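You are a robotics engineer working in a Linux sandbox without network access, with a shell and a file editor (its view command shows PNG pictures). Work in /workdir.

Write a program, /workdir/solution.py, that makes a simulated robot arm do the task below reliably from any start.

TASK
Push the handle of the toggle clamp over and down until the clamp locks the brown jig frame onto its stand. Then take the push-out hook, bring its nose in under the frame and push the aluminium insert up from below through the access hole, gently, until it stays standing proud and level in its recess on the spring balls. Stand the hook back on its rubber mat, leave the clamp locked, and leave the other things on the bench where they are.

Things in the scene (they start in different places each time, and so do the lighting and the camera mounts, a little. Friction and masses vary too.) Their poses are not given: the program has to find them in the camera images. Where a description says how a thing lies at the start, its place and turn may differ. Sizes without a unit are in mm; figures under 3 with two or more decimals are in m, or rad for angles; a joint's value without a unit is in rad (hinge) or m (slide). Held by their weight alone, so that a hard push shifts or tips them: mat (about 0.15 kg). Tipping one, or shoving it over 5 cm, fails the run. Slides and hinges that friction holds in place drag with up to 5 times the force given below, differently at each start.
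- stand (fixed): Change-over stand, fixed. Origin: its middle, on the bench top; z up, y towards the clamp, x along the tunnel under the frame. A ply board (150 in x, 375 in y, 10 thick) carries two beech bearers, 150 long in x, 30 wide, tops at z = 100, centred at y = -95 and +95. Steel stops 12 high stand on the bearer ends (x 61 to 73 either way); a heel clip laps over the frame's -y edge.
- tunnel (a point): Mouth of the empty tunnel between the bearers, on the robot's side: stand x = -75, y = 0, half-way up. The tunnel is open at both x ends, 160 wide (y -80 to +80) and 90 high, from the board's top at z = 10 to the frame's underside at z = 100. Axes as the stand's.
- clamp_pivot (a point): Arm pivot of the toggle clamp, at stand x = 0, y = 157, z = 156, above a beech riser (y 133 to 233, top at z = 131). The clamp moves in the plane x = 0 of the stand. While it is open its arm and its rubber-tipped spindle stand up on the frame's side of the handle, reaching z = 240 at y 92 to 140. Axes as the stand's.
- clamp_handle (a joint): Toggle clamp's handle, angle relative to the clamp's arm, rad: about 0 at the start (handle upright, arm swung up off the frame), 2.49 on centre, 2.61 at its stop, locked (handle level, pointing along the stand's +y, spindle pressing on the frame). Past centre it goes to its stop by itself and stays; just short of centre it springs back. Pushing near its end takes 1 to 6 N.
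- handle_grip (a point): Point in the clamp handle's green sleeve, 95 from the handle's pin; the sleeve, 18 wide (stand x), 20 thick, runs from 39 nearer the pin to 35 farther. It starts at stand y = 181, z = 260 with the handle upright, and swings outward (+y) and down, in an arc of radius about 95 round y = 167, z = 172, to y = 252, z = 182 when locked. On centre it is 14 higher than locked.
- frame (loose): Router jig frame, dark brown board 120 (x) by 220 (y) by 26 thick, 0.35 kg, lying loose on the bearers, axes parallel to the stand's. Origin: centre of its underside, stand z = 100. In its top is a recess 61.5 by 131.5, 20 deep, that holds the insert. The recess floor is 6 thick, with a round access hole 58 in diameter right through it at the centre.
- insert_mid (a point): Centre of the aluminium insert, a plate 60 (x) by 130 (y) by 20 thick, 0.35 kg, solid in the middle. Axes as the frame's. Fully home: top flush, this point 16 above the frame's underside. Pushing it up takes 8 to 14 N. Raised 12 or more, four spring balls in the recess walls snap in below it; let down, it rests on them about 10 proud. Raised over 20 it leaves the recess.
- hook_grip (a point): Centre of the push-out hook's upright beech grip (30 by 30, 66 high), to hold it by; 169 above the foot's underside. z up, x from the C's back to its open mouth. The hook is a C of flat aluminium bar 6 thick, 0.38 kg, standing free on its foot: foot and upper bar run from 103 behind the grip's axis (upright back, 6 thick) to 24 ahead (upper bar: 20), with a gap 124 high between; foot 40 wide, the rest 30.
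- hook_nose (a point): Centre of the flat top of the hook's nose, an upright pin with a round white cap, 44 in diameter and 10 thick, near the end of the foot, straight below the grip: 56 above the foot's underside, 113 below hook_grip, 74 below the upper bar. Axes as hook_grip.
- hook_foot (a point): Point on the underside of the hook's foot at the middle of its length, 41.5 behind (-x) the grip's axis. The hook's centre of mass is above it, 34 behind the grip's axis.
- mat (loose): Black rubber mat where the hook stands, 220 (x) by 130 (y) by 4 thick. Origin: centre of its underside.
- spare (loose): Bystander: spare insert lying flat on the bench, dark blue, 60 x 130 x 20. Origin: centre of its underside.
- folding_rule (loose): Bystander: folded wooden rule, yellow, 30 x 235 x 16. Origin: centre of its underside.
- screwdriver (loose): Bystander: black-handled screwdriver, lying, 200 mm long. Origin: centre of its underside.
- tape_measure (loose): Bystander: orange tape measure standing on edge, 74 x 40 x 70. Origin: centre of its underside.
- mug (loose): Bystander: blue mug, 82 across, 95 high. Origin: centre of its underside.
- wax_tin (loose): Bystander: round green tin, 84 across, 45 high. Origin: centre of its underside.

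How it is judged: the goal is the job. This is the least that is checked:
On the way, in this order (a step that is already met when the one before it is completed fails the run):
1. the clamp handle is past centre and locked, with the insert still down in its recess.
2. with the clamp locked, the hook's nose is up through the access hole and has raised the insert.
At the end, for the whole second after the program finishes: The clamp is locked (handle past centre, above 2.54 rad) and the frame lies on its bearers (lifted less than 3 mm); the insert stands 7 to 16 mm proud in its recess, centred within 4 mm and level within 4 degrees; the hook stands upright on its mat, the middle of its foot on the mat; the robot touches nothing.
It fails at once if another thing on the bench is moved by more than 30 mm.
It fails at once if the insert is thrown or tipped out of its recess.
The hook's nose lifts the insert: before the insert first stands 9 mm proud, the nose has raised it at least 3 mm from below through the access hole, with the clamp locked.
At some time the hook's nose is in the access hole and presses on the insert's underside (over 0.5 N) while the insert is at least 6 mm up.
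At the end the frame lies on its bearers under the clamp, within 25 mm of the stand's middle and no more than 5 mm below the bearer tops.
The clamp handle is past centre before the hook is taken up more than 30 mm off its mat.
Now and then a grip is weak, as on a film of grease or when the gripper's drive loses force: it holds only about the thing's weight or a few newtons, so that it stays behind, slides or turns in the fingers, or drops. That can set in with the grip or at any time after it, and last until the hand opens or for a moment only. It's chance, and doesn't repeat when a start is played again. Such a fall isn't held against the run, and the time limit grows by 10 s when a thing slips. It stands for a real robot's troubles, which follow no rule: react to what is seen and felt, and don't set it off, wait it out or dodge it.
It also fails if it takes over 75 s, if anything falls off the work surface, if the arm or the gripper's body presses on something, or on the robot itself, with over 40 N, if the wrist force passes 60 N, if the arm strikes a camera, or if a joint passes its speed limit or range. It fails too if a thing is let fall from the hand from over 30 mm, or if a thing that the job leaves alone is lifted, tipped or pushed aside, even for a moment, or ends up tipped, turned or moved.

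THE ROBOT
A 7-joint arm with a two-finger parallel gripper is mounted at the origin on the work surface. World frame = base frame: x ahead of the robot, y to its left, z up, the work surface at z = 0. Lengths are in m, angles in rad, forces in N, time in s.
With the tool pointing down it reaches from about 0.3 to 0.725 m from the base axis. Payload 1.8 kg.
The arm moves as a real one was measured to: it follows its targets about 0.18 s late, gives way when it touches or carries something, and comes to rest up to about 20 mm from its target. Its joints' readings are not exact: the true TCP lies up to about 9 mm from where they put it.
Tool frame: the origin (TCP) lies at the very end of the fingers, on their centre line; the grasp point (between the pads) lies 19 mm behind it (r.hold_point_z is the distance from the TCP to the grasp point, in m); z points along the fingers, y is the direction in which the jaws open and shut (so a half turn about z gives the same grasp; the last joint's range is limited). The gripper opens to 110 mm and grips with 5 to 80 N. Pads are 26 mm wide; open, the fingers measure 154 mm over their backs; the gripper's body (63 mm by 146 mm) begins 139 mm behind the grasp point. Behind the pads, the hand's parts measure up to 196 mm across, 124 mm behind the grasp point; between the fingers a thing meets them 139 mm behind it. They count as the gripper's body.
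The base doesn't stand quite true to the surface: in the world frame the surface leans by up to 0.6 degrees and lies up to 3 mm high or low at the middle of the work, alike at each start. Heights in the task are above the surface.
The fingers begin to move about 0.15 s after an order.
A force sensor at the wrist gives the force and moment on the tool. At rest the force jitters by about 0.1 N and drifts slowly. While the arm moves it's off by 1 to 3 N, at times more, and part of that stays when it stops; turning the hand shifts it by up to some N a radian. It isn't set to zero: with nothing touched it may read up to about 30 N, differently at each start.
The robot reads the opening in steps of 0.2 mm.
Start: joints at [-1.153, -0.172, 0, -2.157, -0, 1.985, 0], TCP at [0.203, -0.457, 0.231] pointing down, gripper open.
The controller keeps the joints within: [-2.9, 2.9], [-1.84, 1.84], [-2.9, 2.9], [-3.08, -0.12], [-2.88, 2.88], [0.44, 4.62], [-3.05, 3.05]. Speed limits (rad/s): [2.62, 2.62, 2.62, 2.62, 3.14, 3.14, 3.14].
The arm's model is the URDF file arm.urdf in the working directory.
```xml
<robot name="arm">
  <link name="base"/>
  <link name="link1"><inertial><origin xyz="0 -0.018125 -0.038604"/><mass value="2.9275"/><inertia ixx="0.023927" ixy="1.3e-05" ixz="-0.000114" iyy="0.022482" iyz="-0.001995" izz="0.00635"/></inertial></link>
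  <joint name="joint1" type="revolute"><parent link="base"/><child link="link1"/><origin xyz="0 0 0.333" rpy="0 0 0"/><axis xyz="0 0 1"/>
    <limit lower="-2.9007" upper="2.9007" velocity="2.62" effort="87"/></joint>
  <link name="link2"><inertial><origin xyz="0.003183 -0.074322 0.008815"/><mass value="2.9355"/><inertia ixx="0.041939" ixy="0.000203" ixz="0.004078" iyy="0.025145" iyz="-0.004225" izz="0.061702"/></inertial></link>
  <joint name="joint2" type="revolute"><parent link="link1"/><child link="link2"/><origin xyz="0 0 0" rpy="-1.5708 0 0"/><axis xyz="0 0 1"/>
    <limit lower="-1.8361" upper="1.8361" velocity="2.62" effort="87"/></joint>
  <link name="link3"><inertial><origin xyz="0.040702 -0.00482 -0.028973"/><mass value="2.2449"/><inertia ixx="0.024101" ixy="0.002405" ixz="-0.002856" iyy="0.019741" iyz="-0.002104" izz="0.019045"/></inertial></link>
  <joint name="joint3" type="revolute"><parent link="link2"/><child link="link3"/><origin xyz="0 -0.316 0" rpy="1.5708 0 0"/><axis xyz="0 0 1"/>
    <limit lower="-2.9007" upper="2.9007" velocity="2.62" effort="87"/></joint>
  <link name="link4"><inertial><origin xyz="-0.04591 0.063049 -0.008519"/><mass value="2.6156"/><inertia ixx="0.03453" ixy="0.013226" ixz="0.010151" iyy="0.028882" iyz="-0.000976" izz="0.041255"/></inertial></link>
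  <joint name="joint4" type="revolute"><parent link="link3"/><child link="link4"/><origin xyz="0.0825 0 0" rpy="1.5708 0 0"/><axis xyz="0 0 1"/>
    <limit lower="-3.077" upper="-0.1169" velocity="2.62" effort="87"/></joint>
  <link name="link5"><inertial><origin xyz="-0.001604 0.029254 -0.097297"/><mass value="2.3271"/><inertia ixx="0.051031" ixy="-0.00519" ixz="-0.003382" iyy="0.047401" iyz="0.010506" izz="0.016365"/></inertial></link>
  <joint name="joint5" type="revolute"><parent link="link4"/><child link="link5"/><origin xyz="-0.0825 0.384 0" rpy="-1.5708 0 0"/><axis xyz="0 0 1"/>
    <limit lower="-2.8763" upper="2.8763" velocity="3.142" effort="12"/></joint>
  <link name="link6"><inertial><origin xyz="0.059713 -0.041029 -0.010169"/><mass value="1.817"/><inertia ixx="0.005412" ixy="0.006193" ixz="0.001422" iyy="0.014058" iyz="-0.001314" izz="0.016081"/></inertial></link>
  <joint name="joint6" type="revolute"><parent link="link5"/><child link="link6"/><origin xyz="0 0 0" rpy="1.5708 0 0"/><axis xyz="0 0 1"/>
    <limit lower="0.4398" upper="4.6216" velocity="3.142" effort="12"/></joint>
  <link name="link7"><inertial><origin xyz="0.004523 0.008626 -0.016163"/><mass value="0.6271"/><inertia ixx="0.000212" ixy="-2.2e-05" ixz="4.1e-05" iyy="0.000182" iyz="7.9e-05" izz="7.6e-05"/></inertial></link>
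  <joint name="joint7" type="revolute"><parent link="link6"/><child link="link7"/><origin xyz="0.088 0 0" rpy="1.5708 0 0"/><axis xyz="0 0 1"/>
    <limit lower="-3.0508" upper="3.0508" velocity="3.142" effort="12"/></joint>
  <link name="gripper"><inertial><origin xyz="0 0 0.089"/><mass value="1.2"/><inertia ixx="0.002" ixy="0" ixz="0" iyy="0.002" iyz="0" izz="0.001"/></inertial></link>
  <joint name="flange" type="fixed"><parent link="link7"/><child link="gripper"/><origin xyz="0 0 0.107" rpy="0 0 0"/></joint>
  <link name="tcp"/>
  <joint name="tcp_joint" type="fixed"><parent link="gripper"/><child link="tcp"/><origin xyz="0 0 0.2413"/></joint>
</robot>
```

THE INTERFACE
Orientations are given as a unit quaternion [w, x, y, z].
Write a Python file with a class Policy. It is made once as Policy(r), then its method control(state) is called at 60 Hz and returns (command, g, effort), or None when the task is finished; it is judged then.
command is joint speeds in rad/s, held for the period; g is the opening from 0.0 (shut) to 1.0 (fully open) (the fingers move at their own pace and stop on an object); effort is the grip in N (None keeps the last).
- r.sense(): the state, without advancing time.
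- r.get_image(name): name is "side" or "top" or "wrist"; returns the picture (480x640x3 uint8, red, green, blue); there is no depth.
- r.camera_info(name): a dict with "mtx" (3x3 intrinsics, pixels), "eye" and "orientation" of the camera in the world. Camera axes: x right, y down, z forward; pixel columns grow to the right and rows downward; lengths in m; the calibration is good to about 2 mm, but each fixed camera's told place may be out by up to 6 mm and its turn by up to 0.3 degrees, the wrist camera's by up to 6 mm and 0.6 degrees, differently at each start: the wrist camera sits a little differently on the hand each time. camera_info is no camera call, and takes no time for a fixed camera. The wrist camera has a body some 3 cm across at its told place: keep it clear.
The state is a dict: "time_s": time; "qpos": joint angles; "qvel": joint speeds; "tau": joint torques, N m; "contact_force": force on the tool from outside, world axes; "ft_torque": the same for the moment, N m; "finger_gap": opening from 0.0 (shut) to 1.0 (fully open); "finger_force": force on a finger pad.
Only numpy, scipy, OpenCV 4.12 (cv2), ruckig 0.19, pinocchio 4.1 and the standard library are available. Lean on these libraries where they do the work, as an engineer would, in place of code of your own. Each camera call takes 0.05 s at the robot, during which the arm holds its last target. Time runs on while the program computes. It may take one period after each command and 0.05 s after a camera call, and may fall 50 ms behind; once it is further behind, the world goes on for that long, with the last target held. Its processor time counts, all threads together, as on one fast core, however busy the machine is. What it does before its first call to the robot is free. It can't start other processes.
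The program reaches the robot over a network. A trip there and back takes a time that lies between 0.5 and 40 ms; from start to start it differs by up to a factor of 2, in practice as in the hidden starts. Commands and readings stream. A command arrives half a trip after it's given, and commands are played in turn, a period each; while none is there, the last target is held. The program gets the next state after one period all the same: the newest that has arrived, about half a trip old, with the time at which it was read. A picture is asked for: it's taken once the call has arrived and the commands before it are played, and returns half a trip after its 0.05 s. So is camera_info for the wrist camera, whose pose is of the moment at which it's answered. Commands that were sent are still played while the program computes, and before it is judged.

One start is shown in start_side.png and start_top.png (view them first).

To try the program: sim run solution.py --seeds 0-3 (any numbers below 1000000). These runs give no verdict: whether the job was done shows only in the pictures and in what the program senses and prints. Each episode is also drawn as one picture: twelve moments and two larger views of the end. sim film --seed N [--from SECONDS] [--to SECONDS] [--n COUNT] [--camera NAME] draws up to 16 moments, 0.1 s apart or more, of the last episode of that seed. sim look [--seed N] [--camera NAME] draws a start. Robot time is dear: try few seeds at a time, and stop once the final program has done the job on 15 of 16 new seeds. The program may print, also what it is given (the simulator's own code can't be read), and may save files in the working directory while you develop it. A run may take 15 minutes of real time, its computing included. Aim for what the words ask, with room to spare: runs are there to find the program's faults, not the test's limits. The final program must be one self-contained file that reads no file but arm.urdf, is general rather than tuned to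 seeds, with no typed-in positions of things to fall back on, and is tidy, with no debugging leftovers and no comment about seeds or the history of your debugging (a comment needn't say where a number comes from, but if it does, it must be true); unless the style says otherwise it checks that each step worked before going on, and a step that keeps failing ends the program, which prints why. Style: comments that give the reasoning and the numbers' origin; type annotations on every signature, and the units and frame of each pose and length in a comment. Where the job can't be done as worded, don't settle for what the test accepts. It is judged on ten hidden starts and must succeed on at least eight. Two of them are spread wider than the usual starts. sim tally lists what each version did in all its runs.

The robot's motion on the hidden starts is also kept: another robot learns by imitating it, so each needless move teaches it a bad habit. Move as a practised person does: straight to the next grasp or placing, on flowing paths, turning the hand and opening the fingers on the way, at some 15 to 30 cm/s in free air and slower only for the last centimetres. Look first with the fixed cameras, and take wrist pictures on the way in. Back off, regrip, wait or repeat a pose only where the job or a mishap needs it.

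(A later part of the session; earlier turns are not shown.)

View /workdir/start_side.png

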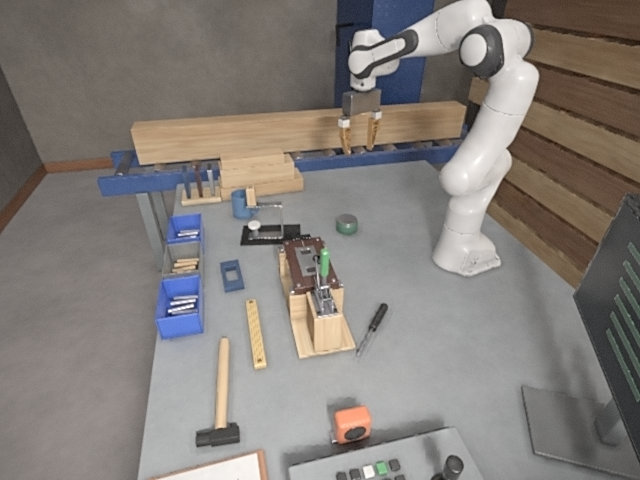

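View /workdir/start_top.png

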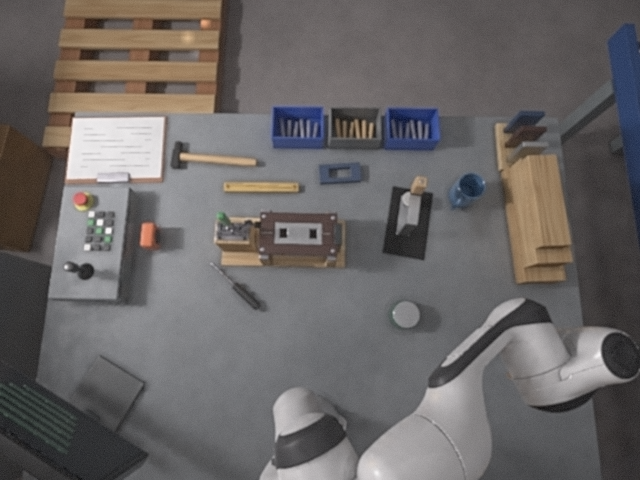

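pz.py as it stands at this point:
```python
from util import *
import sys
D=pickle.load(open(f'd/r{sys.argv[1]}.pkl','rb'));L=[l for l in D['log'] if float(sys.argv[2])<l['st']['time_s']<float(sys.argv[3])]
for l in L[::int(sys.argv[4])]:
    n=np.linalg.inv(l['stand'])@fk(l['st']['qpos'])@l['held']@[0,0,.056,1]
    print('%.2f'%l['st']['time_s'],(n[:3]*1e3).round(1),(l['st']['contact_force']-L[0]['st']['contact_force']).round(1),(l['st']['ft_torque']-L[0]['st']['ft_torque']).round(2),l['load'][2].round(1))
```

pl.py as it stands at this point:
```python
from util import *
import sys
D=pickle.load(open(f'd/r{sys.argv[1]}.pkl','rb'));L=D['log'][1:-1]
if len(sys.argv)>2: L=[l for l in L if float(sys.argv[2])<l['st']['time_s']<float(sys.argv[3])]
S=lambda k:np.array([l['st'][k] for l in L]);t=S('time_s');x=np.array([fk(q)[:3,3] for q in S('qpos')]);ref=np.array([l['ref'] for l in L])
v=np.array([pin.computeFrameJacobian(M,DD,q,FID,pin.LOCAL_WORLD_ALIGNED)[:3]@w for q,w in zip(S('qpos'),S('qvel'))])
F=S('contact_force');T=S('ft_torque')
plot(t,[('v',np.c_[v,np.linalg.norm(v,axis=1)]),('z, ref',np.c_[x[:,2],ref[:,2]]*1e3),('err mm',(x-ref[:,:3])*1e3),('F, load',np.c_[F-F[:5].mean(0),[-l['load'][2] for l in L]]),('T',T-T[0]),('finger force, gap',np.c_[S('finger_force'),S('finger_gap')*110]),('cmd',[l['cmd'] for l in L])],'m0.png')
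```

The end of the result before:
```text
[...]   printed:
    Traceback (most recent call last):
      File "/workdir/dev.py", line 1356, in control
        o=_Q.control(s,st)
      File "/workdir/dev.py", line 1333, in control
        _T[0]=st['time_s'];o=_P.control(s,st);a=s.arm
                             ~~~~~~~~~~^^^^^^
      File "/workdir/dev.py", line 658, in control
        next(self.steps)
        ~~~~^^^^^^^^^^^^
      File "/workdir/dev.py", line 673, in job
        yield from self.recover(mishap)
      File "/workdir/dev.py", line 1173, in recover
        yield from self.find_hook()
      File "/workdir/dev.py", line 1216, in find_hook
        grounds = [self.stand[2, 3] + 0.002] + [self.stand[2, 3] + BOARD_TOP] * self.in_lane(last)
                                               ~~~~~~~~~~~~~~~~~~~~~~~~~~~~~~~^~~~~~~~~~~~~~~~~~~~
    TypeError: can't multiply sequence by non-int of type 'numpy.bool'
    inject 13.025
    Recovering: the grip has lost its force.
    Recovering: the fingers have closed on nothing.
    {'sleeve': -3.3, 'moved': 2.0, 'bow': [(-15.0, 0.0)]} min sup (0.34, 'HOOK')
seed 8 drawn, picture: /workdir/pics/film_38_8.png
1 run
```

```bash
cd /workdir; wc -l solution.py; python3 pz.py 6a 17.4 19.9 3; python3 pl.py 7a 14 24; sim film --seed 8 --from 12.9 --to 14.2 --n 12 --camera side
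```

View /workdir/m0.png

View /workdir/pics/film_38_8.png

```text
1297 solution.py
17.41 [-0.9  0.8 92. ] [0. 0. 0.] [0. 0. 0.] 3.5
17.46 [-0.8  0.8 92.9] [-0.3 -0.7 -0. ] [-0.  0.  0.] 3.5
17.51 [-0.6  0.9 93.8] [ 0.4 -0.4  0.3] [ 0.01 -0.01  0.01] 3.6
17.56 [-0.5  0.8 94.7] [ 0.2 -0.8 -0. ] [0.   0.01 0.01] 3.7
17.61 [-0.4  0.9 95.5] [-0.3 -0.9 -0.2] [ 0.01  0.01 -0.01] 3.8
17.66 [-0.2  0.9 96.4] [-0.6 -0.6 -0.3] [ 0.    0.02 -0.  ] 3.9
17.71 [-0.1  0.9 97.2] [ 0.2 -0.6 -0.3] [0.02 0.01 0.  ] 4.0
17.76 [ 0.1  0.9 98.1] [ 0.  -0.7  0.4] [0.   0.01 0.01] 4.0
17.81 [ 0.2  1.  99.1] [-0.2 -0.8  0.2] [-0. -0. -0.] 4.1
17.86 [  0.4   1.  100.2] [ 0.1 -0.8  0.1] [-0.   -0.01 -0.  ] 4.0
17.91 [  0.4   1.  101.3] [-0.3 -1.3  0.8] [-0.01 -0.01  0.  ] 3.9
17.96 [  0.5   1.  102.4] [-0.1 -0.9  0.4] [ 0.  0. -0.] 3.9
18.01 [  0.4   1.  103.4] [-0.2 -0.8 -0.6] [ 0.01 -0.04 -0.01] 3.9
18.06 [  0.2   1.  103.8] [-0.  -0.6 -1.7] [-0.02 -0.16 -0.02] 4.3
18.11 [ -0.1   0.9 103.8] [-0.1 -1.1 -1.9] [-0.06 -0.11 -0.02] 4.9
18.16 [ -0.3   0.8 103.8] [ 0.2 -1.2 -3.1] [-0.1  -0.22 -0.02] 5.5
18.21 [ -0.4   0.8 106. ] [ 0.1 -0.7 -3.6] [-0.08 -0.25 -0.02] 6.0
18.26 [ -0.4   0.8 106.1] [ 0.1 -0.6 -4.1] [-0.08 -0.26 -0.03] 6.6
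18.31 [ -0.3   0.9 106.1] [ 0.  -0.7 -4.3] [-0.08 -0.21 -0.02] 7.1
18.36 [ -0.3   0.9 106.3] [-0.4 -0.7 -4.4] [-0.08 -0.17 -0.03] 7.6
18.41 [ -0.3   0.8 106.6] [-0.2 -0.5 -4.3] [-0.07 -0.12 -0.01] 8.1
18.46 [ -0.2   0.9 107. ] [-0.3 -0.4 -4.7] [-0.07 -0.07 -0.01] 8.4
18.51 [ -0.1   0.9 107.6] [-0.3 -0.3 -4.1] [-0.09 -0.02 -0.02] 8.6
18.56 [  0.    0.9 108.3] [-0.1 -0.4 -4.7] [-0.09  0.01  0.  ] 8.8
18.61 [  0.1   0.9 109.2] [ 0.  -0.7 -5. ] [-0.19  0.03 -0.  ] 8.9
18.66 [  0.1   0.8 110. ] [-0.3 -0.8 -4.9] [0.05 0.01 0.01] 9.0
18.71 [  0.1   0.8 110.8] [ 0.3 -1.2 -4.3] [-0.02  0.01  0.  ] 9.1
18.76 [  0.2   0.9 111.9] [-0.4  0.  -2.1] [ 0.29  0.09 -0.02] 6.3
18.81 [  0.6   0.9 113.6] [-0.2 -0.3 -2.5] [ 0.02  0.09 -0.  ] 6.7
picture: /workdir/pics/part_1_8.png
Traceback (most recent call last):
  File "/workdir/pz.py", line 6, in <module>
    print('%.2f'%l['st']['time_s'],(n[:3]*1e3).round(1),(l['st']['contact_force']-L[0]['st']['contact_force']).round(1),(l['st']['ft_torque']-L[0]['st']['ft_torque']).round(2),l['load'][2].round(1))
                                                                                                                                                                                ^^^^^^^^^^^^^^^^^^
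AttributeError: 'float' object has no attribute 'round'
```

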